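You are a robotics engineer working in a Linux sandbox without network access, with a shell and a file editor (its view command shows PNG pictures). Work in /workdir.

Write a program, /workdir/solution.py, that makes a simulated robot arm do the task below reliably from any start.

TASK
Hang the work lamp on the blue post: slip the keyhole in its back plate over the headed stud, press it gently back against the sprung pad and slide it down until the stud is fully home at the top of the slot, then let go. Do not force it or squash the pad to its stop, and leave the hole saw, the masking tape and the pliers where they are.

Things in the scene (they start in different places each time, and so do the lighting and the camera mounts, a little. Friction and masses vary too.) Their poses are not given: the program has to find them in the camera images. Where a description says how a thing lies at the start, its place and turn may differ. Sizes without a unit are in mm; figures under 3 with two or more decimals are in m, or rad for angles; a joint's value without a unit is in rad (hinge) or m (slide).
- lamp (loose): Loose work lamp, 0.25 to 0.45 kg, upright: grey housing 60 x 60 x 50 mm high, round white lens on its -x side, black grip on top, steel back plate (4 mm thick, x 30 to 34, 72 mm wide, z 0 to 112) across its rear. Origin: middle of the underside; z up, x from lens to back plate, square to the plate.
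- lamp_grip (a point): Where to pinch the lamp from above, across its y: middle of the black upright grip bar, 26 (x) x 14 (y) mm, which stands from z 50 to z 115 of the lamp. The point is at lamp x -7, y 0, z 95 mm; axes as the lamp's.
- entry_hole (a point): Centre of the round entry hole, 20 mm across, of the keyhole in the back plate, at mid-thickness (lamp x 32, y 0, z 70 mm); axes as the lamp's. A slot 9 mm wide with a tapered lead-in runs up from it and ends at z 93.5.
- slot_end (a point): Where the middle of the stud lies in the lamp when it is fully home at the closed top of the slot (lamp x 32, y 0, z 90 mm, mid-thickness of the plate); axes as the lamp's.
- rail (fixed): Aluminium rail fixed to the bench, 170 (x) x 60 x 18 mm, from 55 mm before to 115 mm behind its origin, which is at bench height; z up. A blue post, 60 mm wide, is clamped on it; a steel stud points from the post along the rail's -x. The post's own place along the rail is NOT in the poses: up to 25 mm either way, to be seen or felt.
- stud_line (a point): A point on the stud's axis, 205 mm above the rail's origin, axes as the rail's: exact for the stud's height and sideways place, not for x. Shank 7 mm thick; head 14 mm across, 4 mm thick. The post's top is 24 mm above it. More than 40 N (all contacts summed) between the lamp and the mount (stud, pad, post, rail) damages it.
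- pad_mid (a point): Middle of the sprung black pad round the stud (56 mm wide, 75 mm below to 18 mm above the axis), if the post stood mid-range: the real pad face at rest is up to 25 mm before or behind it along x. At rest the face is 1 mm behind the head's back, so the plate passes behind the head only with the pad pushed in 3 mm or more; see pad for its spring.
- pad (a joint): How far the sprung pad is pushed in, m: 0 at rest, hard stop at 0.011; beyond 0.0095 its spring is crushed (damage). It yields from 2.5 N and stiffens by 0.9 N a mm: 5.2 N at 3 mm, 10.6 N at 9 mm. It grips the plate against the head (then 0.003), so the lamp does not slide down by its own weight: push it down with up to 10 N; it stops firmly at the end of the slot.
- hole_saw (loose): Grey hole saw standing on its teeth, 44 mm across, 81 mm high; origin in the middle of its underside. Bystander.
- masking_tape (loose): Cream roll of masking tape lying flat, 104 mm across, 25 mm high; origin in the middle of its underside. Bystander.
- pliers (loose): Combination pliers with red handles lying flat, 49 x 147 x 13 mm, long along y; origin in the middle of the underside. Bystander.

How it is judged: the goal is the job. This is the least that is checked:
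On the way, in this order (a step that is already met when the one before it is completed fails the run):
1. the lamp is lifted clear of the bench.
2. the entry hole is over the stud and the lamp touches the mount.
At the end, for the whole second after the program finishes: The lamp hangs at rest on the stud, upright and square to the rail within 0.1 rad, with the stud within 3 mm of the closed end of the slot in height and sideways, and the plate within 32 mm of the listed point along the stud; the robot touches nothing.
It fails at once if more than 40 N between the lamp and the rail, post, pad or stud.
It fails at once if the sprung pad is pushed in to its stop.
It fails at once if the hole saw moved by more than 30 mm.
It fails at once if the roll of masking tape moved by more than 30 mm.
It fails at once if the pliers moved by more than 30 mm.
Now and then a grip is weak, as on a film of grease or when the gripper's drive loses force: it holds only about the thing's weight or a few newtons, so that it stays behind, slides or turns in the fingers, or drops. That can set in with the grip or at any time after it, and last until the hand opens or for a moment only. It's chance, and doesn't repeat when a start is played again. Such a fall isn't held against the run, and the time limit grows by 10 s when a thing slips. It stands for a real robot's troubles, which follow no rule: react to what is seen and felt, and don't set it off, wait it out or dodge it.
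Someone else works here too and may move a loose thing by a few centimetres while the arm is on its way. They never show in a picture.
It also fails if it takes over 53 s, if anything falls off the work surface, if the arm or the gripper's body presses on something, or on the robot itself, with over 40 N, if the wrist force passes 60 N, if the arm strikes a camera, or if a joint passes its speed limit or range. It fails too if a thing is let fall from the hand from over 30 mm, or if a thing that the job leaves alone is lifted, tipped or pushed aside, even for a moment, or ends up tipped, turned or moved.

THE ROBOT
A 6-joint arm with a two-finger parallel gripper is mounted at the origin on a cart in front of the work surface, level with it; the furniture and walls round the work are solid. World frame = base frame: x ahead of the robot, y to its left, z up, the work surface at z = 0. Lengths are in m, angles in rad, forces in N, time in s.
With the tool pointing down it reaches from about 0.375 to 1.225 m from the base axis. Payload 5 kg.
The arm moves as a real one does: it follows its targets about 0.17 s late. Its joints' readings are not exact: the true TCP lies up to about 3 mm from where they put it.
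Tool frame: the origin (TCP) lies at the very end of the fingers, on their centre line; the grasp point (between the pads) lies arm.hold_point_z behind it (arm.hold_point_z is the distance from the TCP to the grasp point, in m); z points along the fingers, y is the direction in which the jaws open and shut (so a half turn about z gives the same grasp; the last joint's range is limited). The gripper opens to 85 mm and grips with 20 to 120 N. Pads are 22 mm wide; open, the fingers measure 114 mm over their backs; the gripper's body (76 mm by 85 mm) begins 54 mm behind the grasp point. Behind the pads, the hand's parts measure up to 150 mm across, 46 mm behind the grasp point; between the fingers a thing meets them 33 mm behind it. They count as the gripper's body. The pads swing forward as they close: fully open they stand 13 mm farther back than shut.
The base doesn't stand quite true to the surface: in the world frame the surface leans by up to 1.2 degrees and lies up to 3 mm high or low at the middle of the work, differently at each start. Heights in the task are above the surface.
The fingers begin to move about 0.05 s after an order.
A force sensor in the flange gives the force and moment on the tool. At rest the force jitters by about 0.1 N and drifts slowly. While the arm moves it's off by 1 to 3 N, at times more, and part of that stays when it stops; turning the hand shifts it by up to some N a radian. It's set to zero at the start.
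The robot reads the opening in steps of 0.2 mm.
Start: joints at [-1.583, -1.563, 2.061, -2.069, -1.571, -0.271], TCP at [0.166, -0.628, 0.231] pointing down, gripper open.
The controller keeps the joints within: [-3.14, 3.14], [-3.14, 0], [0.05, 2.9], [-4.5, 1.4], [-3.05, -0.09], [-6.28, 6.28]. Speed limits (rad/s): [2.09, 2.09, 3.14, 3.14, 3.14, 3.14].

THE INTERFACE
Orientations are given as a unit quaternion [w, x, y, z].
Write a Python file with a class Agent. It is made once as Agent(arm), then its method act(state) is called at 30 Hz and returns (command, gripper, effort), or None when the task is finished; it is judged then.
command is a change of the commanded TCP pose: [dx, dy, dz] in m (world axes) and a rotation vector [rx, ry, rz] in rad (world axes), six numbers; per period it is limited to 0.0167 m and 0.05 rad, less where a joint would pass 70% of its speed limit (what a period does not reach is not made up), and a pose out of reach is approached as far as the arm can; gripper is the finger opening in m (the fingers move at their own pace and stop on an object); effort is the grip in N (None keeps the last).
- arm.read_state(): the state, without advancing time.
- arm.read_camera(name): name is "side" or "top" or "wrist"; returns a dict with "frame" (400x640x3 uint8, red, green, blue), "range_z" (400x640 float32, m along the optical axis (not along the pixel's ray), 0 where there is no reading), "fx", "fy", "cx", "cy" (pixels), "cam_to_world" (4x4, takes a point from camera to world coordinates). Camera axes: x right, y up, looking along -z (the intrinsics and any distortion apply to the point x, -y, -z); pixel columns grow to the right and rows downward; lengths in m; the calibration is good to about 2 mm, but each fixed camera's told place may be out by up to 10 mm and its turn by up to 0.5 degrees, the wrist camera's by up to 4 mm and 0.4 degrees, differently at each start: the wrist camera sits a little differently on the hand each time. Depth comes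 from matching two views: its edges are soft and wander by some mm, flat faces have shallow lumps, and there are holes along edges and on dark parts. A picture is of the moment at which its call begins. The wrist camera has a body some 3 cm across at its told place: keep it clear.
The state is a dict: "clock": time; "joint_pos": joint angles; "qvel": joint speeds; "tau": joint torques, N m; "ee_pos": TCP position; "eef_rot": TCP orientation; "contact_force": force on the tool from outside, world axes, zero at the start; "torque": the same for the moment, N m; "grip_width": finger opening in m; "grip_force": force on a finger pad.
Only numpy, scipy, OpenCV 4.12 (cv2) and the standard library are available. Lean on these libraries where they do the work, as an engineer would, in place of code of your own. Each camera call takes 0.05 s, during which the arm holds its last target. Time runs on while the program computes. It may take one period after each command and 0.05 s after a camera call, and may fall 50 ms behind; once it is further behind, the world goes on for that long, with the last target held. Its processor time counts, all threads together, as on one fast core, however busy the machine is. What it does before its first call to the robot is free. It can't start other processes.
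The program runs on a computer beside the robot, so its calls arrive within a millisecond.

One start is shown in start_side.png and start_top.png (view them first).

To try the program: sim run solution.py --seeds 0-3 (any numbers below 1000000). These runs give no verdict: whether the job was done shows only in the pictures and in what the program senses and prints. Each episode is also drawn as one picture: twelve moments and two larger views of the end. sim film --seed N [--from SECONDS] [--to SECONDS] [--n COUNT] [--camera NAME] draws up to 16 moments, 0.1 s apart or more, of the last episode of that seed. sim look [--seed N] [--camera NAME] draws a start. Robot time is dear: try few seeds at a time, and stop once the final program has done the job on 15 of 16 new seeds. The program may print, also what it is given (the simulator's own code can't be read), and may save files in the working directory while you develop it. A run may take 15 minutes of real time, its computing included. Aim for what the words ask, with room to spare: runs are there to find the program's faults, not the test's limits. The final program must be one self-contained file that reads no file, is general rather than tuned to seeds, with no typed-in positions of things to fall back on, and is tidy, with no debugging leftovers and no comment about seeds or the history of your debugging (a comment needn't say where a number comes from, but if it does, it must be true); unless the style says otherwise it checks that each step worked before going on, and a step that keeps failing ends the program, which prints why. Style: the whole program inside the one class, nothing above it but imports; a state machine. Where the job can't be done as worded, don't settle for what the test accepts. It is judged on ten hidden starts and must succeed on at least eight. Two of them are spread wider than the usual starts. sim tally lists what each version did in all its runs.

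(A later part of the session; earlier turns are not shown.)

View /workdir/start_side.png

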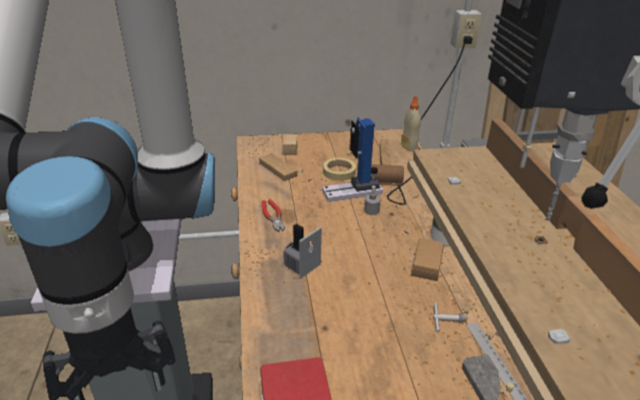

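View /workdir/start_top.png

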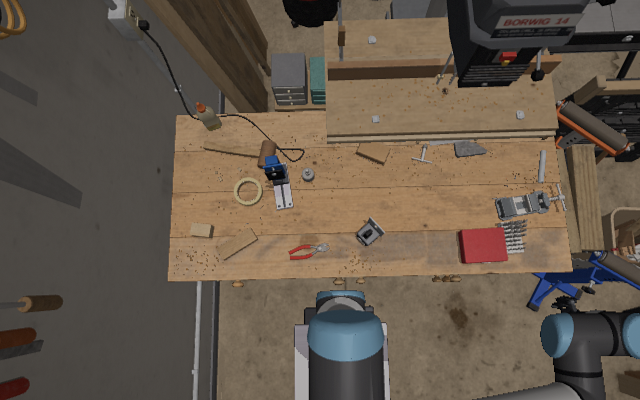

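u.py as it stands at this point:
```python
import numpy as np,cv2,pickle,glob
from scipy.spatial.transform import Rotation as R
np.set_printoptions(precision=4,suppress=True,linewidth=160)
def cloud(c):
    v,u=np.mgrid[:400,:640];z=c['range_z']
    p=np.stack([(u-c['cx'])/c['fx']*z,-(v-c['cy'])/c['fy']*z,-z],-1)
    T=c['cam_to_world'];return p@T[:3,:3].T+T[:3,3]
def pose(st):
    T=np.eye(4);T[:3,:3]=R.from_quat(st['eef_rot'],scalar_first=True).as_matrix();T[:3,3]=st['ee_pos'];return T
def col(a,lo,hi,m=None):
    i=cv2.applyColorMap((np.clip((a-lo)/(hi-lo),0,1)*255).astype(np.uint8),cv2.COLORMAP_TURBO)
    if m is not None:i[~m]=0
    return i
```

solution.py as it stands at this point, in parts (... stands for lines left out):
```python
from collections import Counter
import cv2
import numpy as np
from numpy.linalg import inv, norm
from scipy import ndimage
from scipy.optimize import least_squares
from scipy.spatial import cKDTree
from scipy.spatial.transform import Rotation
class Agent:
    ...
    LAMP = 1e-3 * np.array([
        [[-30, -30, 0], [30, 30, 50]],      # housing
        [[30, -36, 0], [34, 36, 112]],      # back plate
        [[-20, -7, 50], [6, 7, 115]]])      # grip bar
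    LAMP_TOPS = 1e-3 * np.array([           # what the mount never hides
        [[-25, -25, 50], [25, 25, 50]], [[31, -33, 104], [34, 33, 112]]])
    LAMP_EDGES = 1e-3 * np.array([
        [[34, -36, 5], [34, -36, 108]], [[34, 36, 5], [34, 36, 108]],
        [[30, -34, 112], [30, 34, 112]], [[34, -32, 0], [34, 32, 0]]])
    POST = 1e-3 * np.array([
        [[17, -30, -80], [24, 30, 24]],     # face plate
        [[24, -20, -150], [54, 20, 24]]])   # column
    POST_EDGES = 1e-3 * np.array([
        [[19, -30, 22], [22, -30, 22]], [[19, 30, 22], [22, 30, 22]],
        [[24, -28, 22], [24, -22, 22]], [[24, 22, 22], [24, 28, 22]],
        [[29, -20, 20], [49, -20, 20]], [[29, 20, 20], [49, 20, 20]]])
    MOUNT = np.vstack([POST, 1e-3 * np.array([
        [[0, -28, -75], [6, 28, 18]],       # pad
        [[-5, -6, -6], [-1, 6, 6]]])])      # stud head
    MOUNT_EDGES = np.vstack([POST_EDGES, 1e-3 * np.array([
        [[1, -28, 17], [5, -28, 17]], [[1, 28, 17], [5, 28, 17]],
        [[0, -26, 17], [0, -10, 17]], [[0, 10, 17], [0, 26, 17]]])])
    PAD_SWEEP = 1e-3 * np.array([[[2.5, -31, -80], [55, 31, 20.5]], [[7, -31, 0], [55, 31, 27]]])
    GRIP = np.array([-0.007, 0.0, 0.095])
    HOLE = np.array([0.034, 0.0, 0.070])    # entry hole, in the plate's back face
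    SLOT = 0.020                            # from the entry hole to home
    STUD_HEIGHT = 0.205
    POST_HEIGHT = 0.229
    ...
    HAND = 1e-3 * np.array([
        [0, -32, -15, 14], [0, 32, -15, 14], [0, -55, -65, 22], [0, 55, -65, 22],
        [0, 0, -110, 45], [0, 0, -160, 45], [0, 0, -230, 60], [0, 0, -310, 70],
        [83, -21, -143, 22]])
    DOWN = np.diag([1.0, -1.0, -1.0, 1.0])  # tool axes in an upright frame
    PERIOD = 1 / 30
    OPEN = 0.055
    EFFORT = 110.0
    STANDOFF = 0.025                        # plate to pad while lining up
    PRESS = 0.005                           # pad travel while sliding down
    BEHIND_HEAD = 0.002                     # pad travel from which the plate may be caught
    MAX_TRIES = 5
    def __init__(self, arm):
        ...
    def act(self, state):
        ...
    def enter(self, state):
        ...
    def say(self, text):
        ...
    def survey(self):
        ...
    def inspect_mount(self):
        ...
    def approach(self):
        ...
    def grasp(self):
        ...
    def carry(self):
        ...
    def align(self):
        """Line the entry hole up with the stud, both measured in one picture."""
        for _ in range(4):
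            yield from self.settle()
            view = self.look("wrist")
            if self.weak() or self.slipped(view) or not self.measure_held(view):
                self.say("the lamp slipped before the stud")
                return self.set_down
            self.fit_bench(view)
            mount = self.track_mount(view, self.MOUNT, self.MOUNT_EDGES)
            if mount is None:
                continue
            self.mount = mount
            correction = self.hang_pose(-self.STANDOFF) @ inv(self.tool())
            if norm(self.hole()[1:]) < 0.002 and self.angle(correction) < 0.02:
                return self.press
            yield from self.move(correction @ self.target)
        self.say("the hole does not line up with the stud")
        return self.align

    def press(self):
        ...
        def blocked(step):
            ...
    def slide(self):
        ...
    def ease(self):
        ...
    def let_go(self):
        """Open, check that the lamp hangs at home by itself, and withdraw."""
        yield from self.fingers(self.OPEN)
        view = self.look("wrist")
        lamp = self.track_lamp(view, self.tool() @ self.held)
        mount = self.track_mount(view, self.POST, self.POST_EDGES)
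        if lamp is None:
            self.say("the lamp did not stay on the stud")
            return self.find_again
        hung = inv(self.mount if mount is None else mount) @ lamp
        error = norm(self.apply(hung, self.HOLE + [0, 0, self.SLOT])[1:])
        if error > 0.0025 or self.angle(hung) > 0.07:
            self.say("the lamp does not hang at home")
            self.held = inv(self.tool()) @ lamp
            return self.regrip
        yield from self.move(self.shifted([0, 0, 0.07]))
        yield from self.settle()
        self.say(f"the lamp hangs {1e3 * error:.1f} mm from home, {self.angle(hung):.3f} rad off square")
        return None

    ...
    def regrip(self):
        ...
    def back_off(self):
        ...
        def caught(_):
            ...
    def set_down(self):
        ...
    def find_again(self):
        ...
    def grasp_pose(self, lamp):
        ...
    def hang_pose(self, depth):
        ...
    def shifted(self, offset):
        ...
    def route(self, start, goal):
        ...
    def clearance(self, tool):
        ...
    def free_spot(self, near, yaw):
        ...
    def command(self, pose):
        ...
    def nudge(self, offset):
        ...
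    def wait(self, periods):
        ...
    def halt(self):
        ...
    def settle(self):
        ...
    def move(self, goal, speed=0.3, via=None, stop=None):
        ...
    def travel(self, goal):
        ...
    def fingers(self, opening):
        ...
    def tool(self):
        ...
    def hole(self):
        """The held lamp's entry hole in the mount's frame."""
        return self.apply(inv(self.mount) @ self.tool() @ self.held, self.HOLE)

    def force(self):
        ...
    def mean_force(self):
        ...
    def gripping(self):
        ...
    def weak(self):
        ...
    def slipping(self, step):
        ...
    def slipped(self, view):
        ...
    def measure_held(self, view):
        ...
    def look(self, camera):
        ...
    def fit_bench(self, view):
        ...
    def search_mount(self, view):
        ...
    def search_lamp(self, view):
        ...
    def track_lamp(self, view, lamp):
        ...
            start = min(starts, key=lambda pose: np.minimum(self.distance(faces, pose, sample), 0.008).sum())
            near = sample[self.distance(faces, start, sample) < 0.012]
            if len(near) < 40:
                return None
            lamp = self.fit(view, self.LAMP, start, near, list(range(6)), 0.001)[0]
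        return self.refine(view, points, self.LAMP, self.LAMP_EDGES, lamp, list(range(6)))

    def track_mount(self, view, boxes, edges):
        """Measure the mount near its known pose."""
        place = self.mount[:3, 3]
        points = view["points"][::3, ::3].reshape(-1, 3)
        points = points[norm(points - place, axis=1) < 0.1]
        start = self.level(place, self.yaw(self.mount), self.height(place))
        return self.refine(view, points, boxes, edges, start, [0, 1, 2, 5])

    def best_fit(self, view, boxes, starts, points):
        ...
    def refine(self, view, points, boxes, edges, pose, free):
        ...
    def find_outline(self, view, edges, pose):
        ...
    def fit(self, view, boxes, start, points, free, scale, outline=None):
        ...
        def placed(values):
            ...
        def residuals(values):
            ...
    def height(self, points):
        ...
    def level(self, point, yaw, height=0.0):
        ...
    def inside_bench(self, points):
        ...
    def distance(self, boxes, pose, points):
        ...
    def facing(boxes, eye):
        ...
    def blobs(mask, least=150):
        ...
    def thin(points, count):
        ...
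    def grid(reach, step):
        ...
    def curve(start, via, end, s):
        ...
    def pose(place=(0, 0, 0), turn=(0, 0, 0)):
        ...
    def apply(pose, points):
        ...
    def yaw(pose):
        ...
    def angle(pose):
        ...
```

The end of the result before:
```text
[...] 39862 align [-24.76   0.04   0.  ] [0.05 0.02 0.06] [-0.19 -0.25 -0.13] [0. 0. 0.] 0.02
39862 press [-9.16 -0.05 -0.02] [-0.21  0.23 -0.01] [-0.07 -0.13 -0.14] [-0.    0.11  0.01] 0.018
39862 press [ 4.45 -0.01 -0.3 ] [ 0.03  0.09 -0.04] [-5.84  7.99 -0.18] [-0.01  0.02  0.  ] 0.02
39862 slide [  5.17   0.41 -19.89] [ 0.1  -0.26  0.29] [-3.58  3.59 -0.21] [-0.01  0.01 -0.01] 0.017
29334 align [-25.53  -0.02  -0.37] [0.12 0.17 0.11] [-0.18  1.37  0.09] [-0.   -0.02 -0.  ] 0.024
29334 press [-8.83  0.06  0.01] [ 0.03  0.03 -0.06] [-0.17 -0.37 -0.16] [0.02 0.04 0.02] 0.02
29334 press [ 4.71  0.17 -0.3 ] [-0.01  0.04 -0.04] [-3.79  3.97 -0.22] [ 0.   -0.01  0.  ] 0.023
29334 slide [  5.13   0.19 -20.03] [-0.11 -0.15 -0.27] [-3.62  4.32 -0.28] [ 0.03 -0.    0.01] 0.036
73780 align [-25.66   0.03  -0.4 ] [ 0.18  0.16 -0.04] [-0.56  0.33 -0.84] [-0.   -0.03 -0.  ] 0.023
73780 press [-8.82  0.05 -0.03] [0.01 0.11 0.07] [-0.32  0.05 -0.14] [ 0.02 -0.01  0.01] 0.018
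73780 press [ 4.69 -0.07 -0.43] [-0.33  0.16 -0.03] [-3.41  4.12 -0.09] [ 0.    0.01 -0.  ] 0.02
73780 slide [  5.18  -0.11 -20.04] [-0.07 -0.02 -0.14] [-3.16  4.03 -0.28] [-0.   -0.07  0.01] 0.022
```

```bash
cd /workdir; cat > ed.py <<'E'
s=open('solution.py').read()
def rep(a,b):
    global s
    assert s.count(a)==1,(s.count(a),a)
    s=s.replace(a,b)
def fn(name,new):
    global s
    i=s.index('    def '+name+'(');j=min(k for k in(s.find('\n    def ',i+5),s.find('\n    # ---',i+5),s.find('\n    @static',i+5)) if k>0)
    s=s[:i]+new.lstrip('\n')+s[j:]
def save(): open('solution.py','w').write(s);open('dev.py','w').write(s+open('devtail.py').read())
E
python3 - <<'E'
from ed import *
import ed
i=ed.s.index('    POST = 1e-3');j=ed.s.index('    PAD_SWEEP')
rep(ed.s[i:j],'''    MOUNT = 1e-3 * np.array([
        [[-5, -6, -6], [-1, 6, 6]],         # stud head
        [[0, -28, -75], [6, 28, 18]],       # pad
        [[17, -30, -80], [24, 30, 24]],     # post's face plate
        [[24, -20, -150], [54, 20, 24]]])   # post's column
    MOUNT_EDGES = 1e-3 * np.array([
        [[1, -28, 17], [5, -28, 17]], [[1, 28, 17], [5, 28, 17]],
        [[0, -26, 17], [0, -10, 17]], [[0, 10, 17], [0, 26, 17]],
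        [[19, -30, 22], [22, -30, 22]], [[19, 30, 22], [22, 30, 22]],
        [[24, -28, 22], [24, -22, 22]], [[24, 22, 22], [24, 28, 22]],
        [[29, -20, 20], [49, -20, 20]], [[29, 20, 20], [49, 20, 20]]])
''')
rep("        mount = self.track_mount(view, self.POST, self.POST_EDGES)\n","")
rep("inv(self.mount if mount is None else mount)","inv(self.mount)")
rep("self.track_mount(view, self.MOUNT, self.MOUNT_EDGES)","self.track_mount(view)")
rep("def track_mount(self, view, boxes, edges)","def track_mount(self, view)")
rep("points, boxes, edges, start, [0","points, self.MOUNT, self.MOUNT_EDGES, start, [0")
save()
E
sim run dev.py --seeds 4-11 | cut -c1-170
```

```text
seed 4: ran (22.07 s, 0.15 s of it while the program computed)
  peaks (forces smoothed over 0.04 s; joint_speed as a share of its limit): {'wrist_N': 9.3, 'joint_speed': 0.34}
  printed:
      0.0 s  > inspect_mount 
      3.6 s  > approach 
      5.8 s  > grasp lamp [ 0.59 -0.15  0.  ] yaw -0.38 clear 0.046
      8.2 s  > carry hole [  55.13 -261.96 -136.78] F [ 4.68 -1.95  1.27] inhand [ 0.46  0.   -1.55] [-0.03  0.08  0.29] g 107
     11.5 s  > align hole [-34.19  -0.65  -0.23] F [ 6.21 -1.09 -3.85] inhand [ 0.46  0.   -1.55] [-0.03  0.08  0.29] g 107
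     12.5 s  > press hole [-24.81   0.38   0.05] F [ 5.93 -1.64 -2.68] inhand [ 0.45  0.02 -1.52] [0.03 0.07 0.31] g 107
     15.5 s  > slide hole [ 4.32 -0.1  -0.5 ] F [-6.51 -0.65  1.1 ] inhand [ 0.37 -0.09 -1.49] [0.13 0.32 0.18] g 107
     18.9 s  > ease hole [  5.14  -0.07 -19.93] F [-6.08 -0.54  7.12] inhand [ 0.32  0.14 -1.49] [ 0.11  0.33 -0.04] g 108
     19.3 s  > let_go hole [  3.64  -0.07 -19.93] F [-4.12 -0.68  6.08] inhand [ 0.32  0.14 -1.49] [ 0.11  0.33 -0.04] g 108
     20.8 s  the lamp hangs 0.3 mm from home, 0.009 rad off square
     20.8 s  > END hole [ 3.61 -0.08 49.99] F [ 0.31 -0.32  2.45] inhand [ 0.32  0.14 -1.49] [ 0.11  0.33 -0.04] g 0
    d/r41716.pkl
seed 5: stopped at 11.97 s: the arm or the gripper's body pressed on something with over 40 N (gripper body on drill_press_c13) (11.97 s, 0.22 s of it while the program c
  peaks (forces smoothed over 0.04 s; joint_speed as a share of its limit): {'wrist_N': 96.95, 'joint_speed': 0.35}
  printed:
      0.0 s  > inspect_mount 
      4.0 s  > approach 
      7.7 s  > grasp lamp [ 0.43 -0.17 -0.  ] yaw -3.01 clear 0.204
      8.7 s  the lamp was moved
      8.7 s  > approach 
     10.9 s  > grasp lamp [ 0.82 -0.02  0.  ] yaw -2.34 clear -0.042
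seed 6: ran (23.45 s, 0.17 s of it while the program computed)
  peaks (forces smoothed over 0.04 s; joint_speed as a share of its limit): {'wrist_N': 9.67, 'joint_speed': 0.51}
  printed:
      0.0 s  > inspect_mount 
      3.6 s  > approach 
      6.6 s  > grasp lamp [ 0.59 -0.16  0.01] yaw 2.01 clear 0.068
      9.1 s  > carry hole [  25.04 -234.77 -134.51] F [ -3.48 -10.87   1.08] inhand [ 0.66 -0.    0.13] [-0.   -0.09  0.29] g 107
     12.9 s  > align hole [-34.21  -0.2   -0.28] F [-7.78 -1.51 -3.46] inhand [ 0.66 -0.    0.13] [-0.   -0.09  0.29] g 107
     13.9 s  > press hole [-24.74  -0.03  -0.06] F [-7.09 -2.39 -3.19] inhand [ 0.65 -0.09  0.15] [ 0.07 -0.09  0.2 ] g 107
     16.9 s  > slide hole [ 4.62  0.05 -0.22] F [-6.35 -0.54  1.95] inhand [ 0.67 -0.13  0.13] [ 0.11 -0.27  0.2 ] g 107
     20.2 s  > ease hole [  4.99  -0.1  -19.79] F [-5.73  0.04  7.62] inhand [ 0.48 -0.05  0.17] [ 0.12 -0.28 -0.13] g 108
     20.7 s  > let_go hole [  3.66  -0.14 -19.78] F [-4.26 -1.17  6.74] inhand [ 0.48 -0.05  0.17] [ 0.12 -0.28 -0.13] g 108
     22.1 s  the lamp hangs 0.3 mm from home, 0.009 rad off square
     22.1 s  > END hole [ 3.61 -0.11 50.15] F [ 0.26 -0.16  3.09] inhand [ 0.48 -0.05  0.17] [ 0.12 -0.28 -0.13] g 0
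    d/r32100.pkl
seed 7: ran (23.06 s, 0.23 s of it while the program computed)
  peaks (forces smoothed over 0.04 s; joint_speed as a share of its limit): {'wrist_N': 9.89, 'joint_speed': 0.57}
  printed:
      0.0 s  the overhead camera does not show both the post and the lamp
      0.0 s  > survey 
      0.2 s  > inspect_mount 
      3.9 s  > approach 
      6.5 s  > grasp lamp [ 0.53 -0.17  0.  ] yaw 1.27 clear 0.073
      9.0 s  > carry hole [  51.15 -299.99 -136.61] F [-6.51 -2.89  0.91] inhand [ 0.87 -0.   -0.99] [-0.03  0.02  0.15] g 107
     12.7 s  > align hole [-34.06  -0.66  -0.2 ] F [-4.5   1.65 -2.47] inhand [ 0.87 -0.   -0.99] [-0.03  0.02  0.15] g 107
     13.5 s  > press hole [-24.84  -0.15   0.14] F [-4.03  1.26 -2.57] inhand [ 0.89 -0.07 -1.04] [ 0.04 -0.    0.17] g 107
     16.5 s  > slide hole [ 4.41  0.27 -0.53] F [-6.38  0.27  1.63] inhand [ 0.79  0.07 -0.97] [-0.05  0.18  0.13] g 107
     19.9 s  > ease hole [  5.27   0.33 -19.77] F [-5.2   0.07  7.13] inhand [ 0.83  0.05 -0.93] [0.05 0.06 0.15] g 108
     20.3 s  > let_go hole [  3.7    0.34 -19.75] F [-3.68  0.09  6.05] inhand [ 0.83  0.05 -0.93] [0.05 0.06 0.15] g 108
     21.8 s  the lamp hangs 0.5 mm from home, 0.002 rad off square
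     21.8 s  > END hole [ 3.61  0.35 50.11] F [0.38 0.31 2.41] inhand [ 0.83  0.05 -0.93] [0.05 0.06 0.15] g 0
    d/r10533.pkl
seed 8: ran (25.52 s, 0.17 s of it while the program computed)
  peaks (forces smoothed over 0.04 s; joint_speed as a share of its limit): {'wrist_N': 9.56, 'joint_speed': 0.4}; upsets: ['lamp was moved 16 mm at 7.4 s']
  printed:
      0.0 s  > inspect_mount 
      4.0 s  > approach 
      7.0 s  > grasp lamp [ 0.38 -0.28  0.  ] yaw -1.31 clear 0.077
      8.0 s  the lamp was moved
      8.0 s  > approach 
      9.2 s  > grasp lamp [ 0.39 -0.27  0.  ] yaw -1.32 clear 0.084
     11.7 s  > carry hole [-289.64 -479.38 -136.99] F [0.31 0.05 3.47] inhand [ 0.26 -0.   -0.55] [-0.19  0.04 -0.2 ] g 107
     15.6 s  > align hole [-34.43  -0.7   -0.23] F [10.28  0.89 -2.66] inhand [ 0.26 -0.   -0.55] [-0.19  0.04 -0.2 ] g 107
     15.9 s  > press hole [-25.53  -0.34   0.52] F [10.66  0.08 -2.41] inhand [ 0.32 -0.24 -0.59] [-0.2   0.07 -0.19] g 107
     18.9 s  > slide hole [ 4.64  0.2  -0.4 ] F [-6.72 -0.09  1.25] inhand [ 0.3  -0.19 -0.54] [-0.13  0.14 -0.18] g 107
     22.4 s  > ease hole [  5.05   0.29 -19.8 ] F [-5.87 -0.62  7.27] inhand [ 0.15 -0.1  -0.52] [-0.01  0.06 -0.3 ] g 108
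     22.7 s  > let_go hole [  3.74   0.26 -19.81] F [-4.91 -0.9   6.66] inhand [ 0.15 -0.1  -0.52] [-0.01  0.06 -0.3 ] g 108
     24.2 s  the lamp hangs 0.5 mm from home, 0.002 rad off square
     24.2 s  > END hole [ 3.57  0.28 50.09] F [ 0.4  -0.45  2.46] inhand [ 0.15 -0.1  -0.52] [-0.01  0.06 -0.3 ] g 0
    d/r9325.pkl
seed 9: ran (24.54 s, 0.19 s of it while the program computed)
  peaks (forces smoothed over 0.04 s; joint_speed as a share of its limit): {'wrist_N': 9.31, 'joint_speed': 0.53}; upsets: ['lamp was moved 22 mm at 6.8 s']
  printed:
      0.0 s  > inspect_mount 
      4.1 s  > approach 
      6.4 s  > grasp lamp [ 0.64 -0.06  0.  ] yaw 1.01 clear 0.050
      7.5 s  the lamp was moved
      7.5 s  > approach 
      8.7 s  > grasp lamp [ 0.62 -0.07  0.  ] yaw 1.02 clear 0.069
     11.1 s  > carry hole [  38.61 -270.21 -136.76] F [-5.39  5.93  0.24] inhand [ 0.22  0.   -0.53] [ 0.18 -0.01  0.12] g 108
     14.5 s  > align hole [-34.22  -0.44  -0.31] F [-2.19  5.17 -4.59] inhand [ 0.22  0.   -0.53] [ 0.18 -0.01  0.12] g 107
     14.8 s  > press hole [-25.62  -1.83   0.44] F [-2.45  5.09 -4.3 ] inhand [ 0.26 -0.11 -0.45] [0.01 0.03 0.14] g 107
     17.9 s  > slide hole [ 4.68 -0.07 -0.42] F [-6.94 -0.2   2.25] inhand [ 0.25 -0.14 -0.46] [0.02 0.13 0.02] g 107
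     21.3 s  > ease hole [  5.12  -0.11 -20.01] F [-5.96 -0.08  7.75] inhand [ 0.15  0.01 -0.47] [ 0.   -0.08 -0.23] g 108
     21.8 s  > let_go hole [  3.63  -0.1  -19.99] F [-4.29  0.78  6.91] inhand [ 0.15  0.01 -0.47] [ 0.   -0.08 -0.23] g 108
     23.2 s  the lamp hangs 0.1 mm from home, 0.004 rad off square
     23.2 s  > END hole [ 3.64 -0.15 50.02] F [0.19 0.19 3.87] inhand [ 0.15  0.01 -0.47] [ 0.   -0.08 -0.23] g 0
    d/r23036.pkl
seed 10: ran (24.18 s, 0.17 s of it while the program computed)
  peaks (forces smoothed over 0.04 s; joint_speed as a share of its limit): {'wrist_N': 9.45, 'joint_speed': 0.33}
  printed:
      0.0 s  > inspect_mount 
      3.6 s  > approach 
      7.0 s  > grasp lamp [ 0.46 -0.15  0.  ] yaw -2.63 clear 0.215
      9.5 s  > carry hole [-163.87 -277.   -135.42] F [3.14 2.41 1.66] inhand [ 0.61  0.   -1.3 ] [-0.05  0.03 -0.18] g 107
     13.8 s  > align hole [-34.25  -0.61  -0.25] F [ 1.37 -3.3  -3.55] inhand [ 0.61  0.   -1.3 ] [-0.05  0.03 -0.18] g 107
     14.7 s  > press hole [-24.76   0.12   0.03] F [ 1.31 -3.06 -3.43] inhand [ 0.57 -0.06 -1.26] [ 0.04  0.06 -0.11] g 107
     17.6 s  > slide hole [ 4.3   0.09 -0.59] F [-6.49 -0.32  1.4 ] inhand [ 0.49 -0.08 -1.26] [ 0.24  0.36 -0.24] g 107
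     21.0 s  > ease hole [  5.16   0.33 -19.86] F [-5.87 -0.29  7.53] inhand [ 0.5   0.18 -1.22] [ 0.16  0.27 -0.28] g 108
     21.4 s  > let_go hole [  3.65   0.29 -19.85] F [-4.19 -0.93  6.37] inhand [ 0.5   0.18 -1.22] [ 0.16  0.27 -0.28] g 108
     22.9 s  the lamp hangs 0.4 mm from home, 0.004 rad off square
     22.9 s  > END hole [ 3.64  0.29 50.08] F [ 0.11 -0.04  2.91] inhand [ 0.5   0.18 -1.22] [ 0.16  0.27 -0.28] g 0
    d/r21626.pkl
seed 11: ran (23.24 s, 0.19 s of it while the program computed)
  peaks (forces smoothed over 0.04 s; joint_speed as a share of its limit): {'wrist_N': 10.47, 'joint_speed': 0.5}
  printed:
      0.0 s  > inspect_mount 
      3.2 s  > approach 
      5.9 s  > grasp lamp [ 0.58 -0.33  0.  ] yaw 2.26 clear 0.063
      8.5 s  > carry hole [ 115.75 -318.76 -138.12] F [-1.21  4.97  2.91] inhand [ 0.74 -0.   -0.51] [-0.22 -0.08  0.01] g 107
     12.8 s  > align hole [-34.13  -0.23  -0.21] F [ 2.07  1.76 -3.  ] inhand [ 0.74 -0.   -0.51] [-0.22 -0.08  0.01] g 107
     13.7 s  > press hole [-24.7   -0.24  -0.06] F [ 2.33  1.33 -2.89] inhand [ 0.73  0.01 -0.54] [-0.3  -0.03 -0.01] g 107
     16.7 s  > slide hole [ 4.26  0.12 -0.37] F [-6.5  -0.22  1.38] inhand [ 0.68  0.06 -0.44] [-0.42  0.14 -0.06] g 107
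     20.0 s  > ease hole [  5.21   0.04 -19.89] F [-5.47 -0.6   7.43] inhand [ 0.62  0.15 -0.44] [-0.39 -0.02 -0.4 ] g 108
     20.5 s  > let_go hole [  3.71   0.02 -19.82] F [-4.1  -0.16  6.39] inhand [ 0.62  0.15 -0.44] [-0.39 -0.02 -0.4 ] g 108
     21.9 s  the lamp hangs 0.3 mm from home, 0.004 rad off square
     21.9 s  > END hole [ 3.58  0.01 50.05] F [0.19 0.11 2.6 ] inhand [ 0.62  0.15 -0.44] [-0.39 -0.02 -0.4 ] g 0
    d/r74801.pkl
seed 4 drawn, picture: /workdir/pics/film_32_4.png
seed 5 drawn, picture: /workdir/pics/film_32_5.png
seed 6 drawn, picture: /workdir/pics/film_32_6.png
seed 7 drawn, picture: /workdir/pics/film_32_7.png
seed 8 drawn, picture: /workdir/pics/film_32_8.png
seed 9 drawn, picture: /workdir/pics/film_32_9.png
seed 10 drawn, picture: /workdir/pics/film_32_10.png
seed 11 drawn, picture: /workdir/pics/film_32_11.png
8 run
```

```bash
cd /workdir; cat > inj.py <<'E'

Dev=Agent
class Agent(Dev):
    t0=None
    def hook(s,r):
        k=int(abs(s.views[0]['cam_to_world'][0,3])*1e5)%len(MODES);name,cond,dur,w=MODES[k];t=s.sensed['clock']
        if s.t0 is None and s.name==name and cond(1e3*s.hole()): s.t0=t;s.say(f'INJECT {k} {name} {1e3*s.hole()}')
        if s.t0 is not None and t<s.t0+dur: return r[0],w,20
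        return r
E
(cat dev.py inj.py; cat <<'E'
    def approach(s):
        if s.t0 is None: return (yield from super().approach())
    def find_again(s):
        yield from super().find_again()
MODES=[('carry',lambda h:abs(h[1])<120,.4,.03),('align',lambda h:True,.4,.03),('press',lambda h:h[0]>-8,.4,.03),('press',lambda h:h[0]>1,.4,.03)]
E
) > dev2.py; sim run dev2.py --seeds 20-25 | grep -v -e '> ' | cut -c1-200
```

```text
seed 20: stopped at 0.00 s: the program stopped with an error, or used up its computing time (0.0 s)
  peaks (forces smoothed over 0.04 s; joint_speed as a share of its limit): {'wrist_N': 0.0, 'joint_speed': 0.0}
  printed:
    Traceback (most recent call last):
      File "/workdir/dev2.py", line 761, in act
        return r if r is None else s.hook(r)
                                   ~~~~~~^^^
      File "/workdir/dev2.py", line 767, in hook
        k=int(abs(s.views[0]['cam_to_world'][0,3])*1e5)%len(MODES);name,cond,dur,w=MODES[k];t=s.sensed['clock']
                  ~~~~~~~^^^
    IndexError: list index out of range
seed 21: stopped at 0.00 s: the program stopped with an error, or used up its computing time (0.0 s)
  peaks (forces smoothed over 0.04 s; joint_speed as a share of its limit): {'wrist_N': 0.0, 'joint_speed': 0.0}
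  printed:
    Traceback (most recent call last):
      File "/workdir/dev2.py", line 761, in act
        return r if r is None else s.hook(r)
                                   ~~~~~~^^^
      File "/workdir/dev2.py", line 767, in hook
        k=int(abs(s.views[0]['cam_to_world'][0,3])*1e5)%len(MODES);name,cond,dur,w=MODES[k];t=s.sensed['clock']
                  ~~~~~~~^^^
    IndexError: list index out of range
seed 22: stopped at 0.00 s: the program stopped with an error, or used up its computing time (0.0 s)
  peaks (forces smoothed over 0.04 s; joint_speed as a share of its limit): {'wrist_N': 0.0, 'joint_speed': 0.0}
  printed:
    Traceback (most recent call last):
      File "/workdir/dev2.py", line 761, in act
        return r if r is None else s.hook(r)
                                   ~~~~~~^^^
      File "/workdir/dev2.py", line 767, in hook
        k=int(abs(s.views[0]['cam_to_world'][0,3])*1e5)%len(MODES);name,cond,dur,w=MODES[k];t=s.sensed['clock']
                  ~~~~~~~^^^
    IndexError: list index out of range
seed 23: stopped at 0.00 s: the program stopped with an error, or used up its computing time (0.0 s)
  peaks (forces smoothed over 0.04 s; joint_speed as a share of its limit): {'wrist_N': 0.0, 'joint_speed': 0.0}
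  printed:
    Traceback (most recent call last):
      File "/workdir/dev2.py", line 761, in act
        return r if r is None else s.hook(r)
                                   ~~~~~~^^^
      File "/workdir/dev2.py", line 767, in hook
        k=int(abs(s.views[0]['cam_to_world'][0,3])*1e5)%len(MODES);name,cond,dur,w=MODES[k];t=s.sensed['clock']
                  ~~~~~~~^^^
    IndexError: list index out of range
seed 24: stopped at 0.00 s: the program stopped with an error, or used up its computing time (0.0 s)
  peaks (forces smoothed over 0.04 s; joint_speed as a share of its limit): {'wrist_N': 0.0, 'joint_speed': 0.0}
  printed:
    Traceback (most recent call last):
      File "/workdir/dev2.py", line 761, in act
        return r if r is None else s.hook(r)
                                   ~~~~~~^^^
      File "/workdir/dev2.py", line 767, in hook
        k=int(abs(s.views[0]['cam_to_world'][0,3])*1e5)%len(MODES);name,cond,dur,w=MODES[k];t=s.sensed['clock']
                  ~~~~~~~^^^
    IndexError: list index out of range
seed 25: stopped at 0.00 s: the program stopped with an error, or used up its computing time (0.0 s)
  peaks (forces smoothed over 0.04 s; joint_speed as a share of its limit): {'wrist_N': 0.0, 'joint_speed': 0.0}
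  printed:
    Traceback (most recent call last):
      File "/workdir/dev2.py", line 761, in act
        return r if r is None else s.hook(r)
                                   ~~~~~~^^^
      File "/workdir/dev2.py", line 767, in hook
        k=int(abs(s.views[0]['cam_to_world'][0,3])*1e5)%len(MODES);name,cond,dur,w=MODES[k];t=s.sensed['clock']
                  ~~~~~~~^^^
    IndexError: list index out of range
6 run
```

```bash
cd /workdir; sed -i 's/^        k=int(abs(s.views/        if s.held is None: return r\n&/' inj.py dev2.py; sim run dev2.py --seeds 20-25 | grep -v -e '> ' | cut -c1-200 | tee o.txt; python3 -c "
from u import *
import re
im=[]
for f in re.findall(r'd/r\d+.pkl',open('o.txt').read()):
    V,L=pickle.load(open(f,'rb'));im.append([v for v in V if v['cam']=='wrist'][-1]['frame'][...,::-1])
im+=[im[0]*0]*(-len(im)%3);cv2.imwrite('m.png',np.vstack([np.hstack(im[i:i+3]) for i in range(0,len(im),3)]))"
```

View /workdir/m.png

```text
seed 20: ran (14.55 s, 0.28 s of it while the program computed)
  peaks (forces smoothed over 0.04 s; joint_speed as a share of its limit): {'wrist_N': 5.19, 'joint_speed': 0.36}; upsets: ['lamp was moved 26 mm at 4.4 s']
  printed:
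     11.1 s  INJECT 1 align [-34.3   -0.37  -0.26]
     11.5 s  the lamp slipped before the stud
     13.2 s  no camera shows the lamp
    d/r40108.pkl
seed 21: ran (16.42 s, 0.25 s of it while the program computed)
  peaks (forces smoothed over 0.04 s; joint_speed as a share of its limit): {'wrist_N': 5.28, 'joint_speed': 0.58}
  printed:
     13.1 s  INJECT 1 align [-34.12  -0.76  -0.33]
     13.4 s  the lamp slipped before the stud
     15.1 s  no camera shows the lamp
    d/r33336.pkl
seed 22: ran (13.67 s, 0.21 s of it while the program computed)
  peaks (forces smoothed over 0.04 s; joint_speed as a share of its limit): {'wrist_N': 6.08, 'joint_speed': 0.31}
  printed:
      9.9 s  INJECT 0 carry [ -74.19 -115.13   -0.4 ]
     10.0 s  the lamp slipped on the way
     12.3 s  no camera shows the lamp
    d/r96795.pkl
seed 23: ran (15.87 s, 0.2 s of it while the program computed)
  peaks (forces smoothed over 0.04 s; joint_speed as a share of its limit): {'wrist_N': 5.29, 'joint_speed': 0.56}; upsets: ['lamp was moved 27 mm at 2.1 s']
  printed:
     12.0 s  INJECT 0 carry [ -29.87 -114.82   -0.14]
     12.1 s  the lamp slipped on the way
     14.5 s  no camera shows the lamp
    d/r63245.pkl
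seed 24: ran (15.91 s, 0.19 s of it while the program computed)
  peaks (forces smoothed over 0.04 s; joint_speed as a share of its limit): {'wrist_N': 7.87, 'joint_speed': 0.39}; upsets: ['lamp was moved 35 mm at 4.7 s']
  printed:
     12.5 s  INJECT 2 press [-7.94  0.01  0.03]
     12.6 s  the plate did not get behind the head
     14.6 s  no camera shows the lamp
    d/r41253.pkl
seed 25: ran (13.76 s, 0.23 s of it while the program computed)
  peaks (forces smoothed over 0.04 s; joint_speed as a share of its limit): {'wrist_N': 6.12, 'joint_speed': 0.42}
  printed:
      9.9 s  INJECT 0 carry [ -31.81 -115.17    0.  ]
     10.0 s  the lamp slipped on the way
     12.4 s  no camera shows the lamp
    d/r71678.pkl
seed 20 drawn, picture: /workdir/pics/film_44_20.png
seed 21 drawn, picture: /workdir/pics/film_44_21.png
seed 22 drawn, picture: /workdir/pics/film_44_22.png
seed 23 drawn, picture: /workdir/pics/film_44_23.png
seed 24 drawn, picture: /workdir/pics/film_44_24.png
seed 25 drawn, picture: /workdir/pics/film_44_25.png
6 run
```

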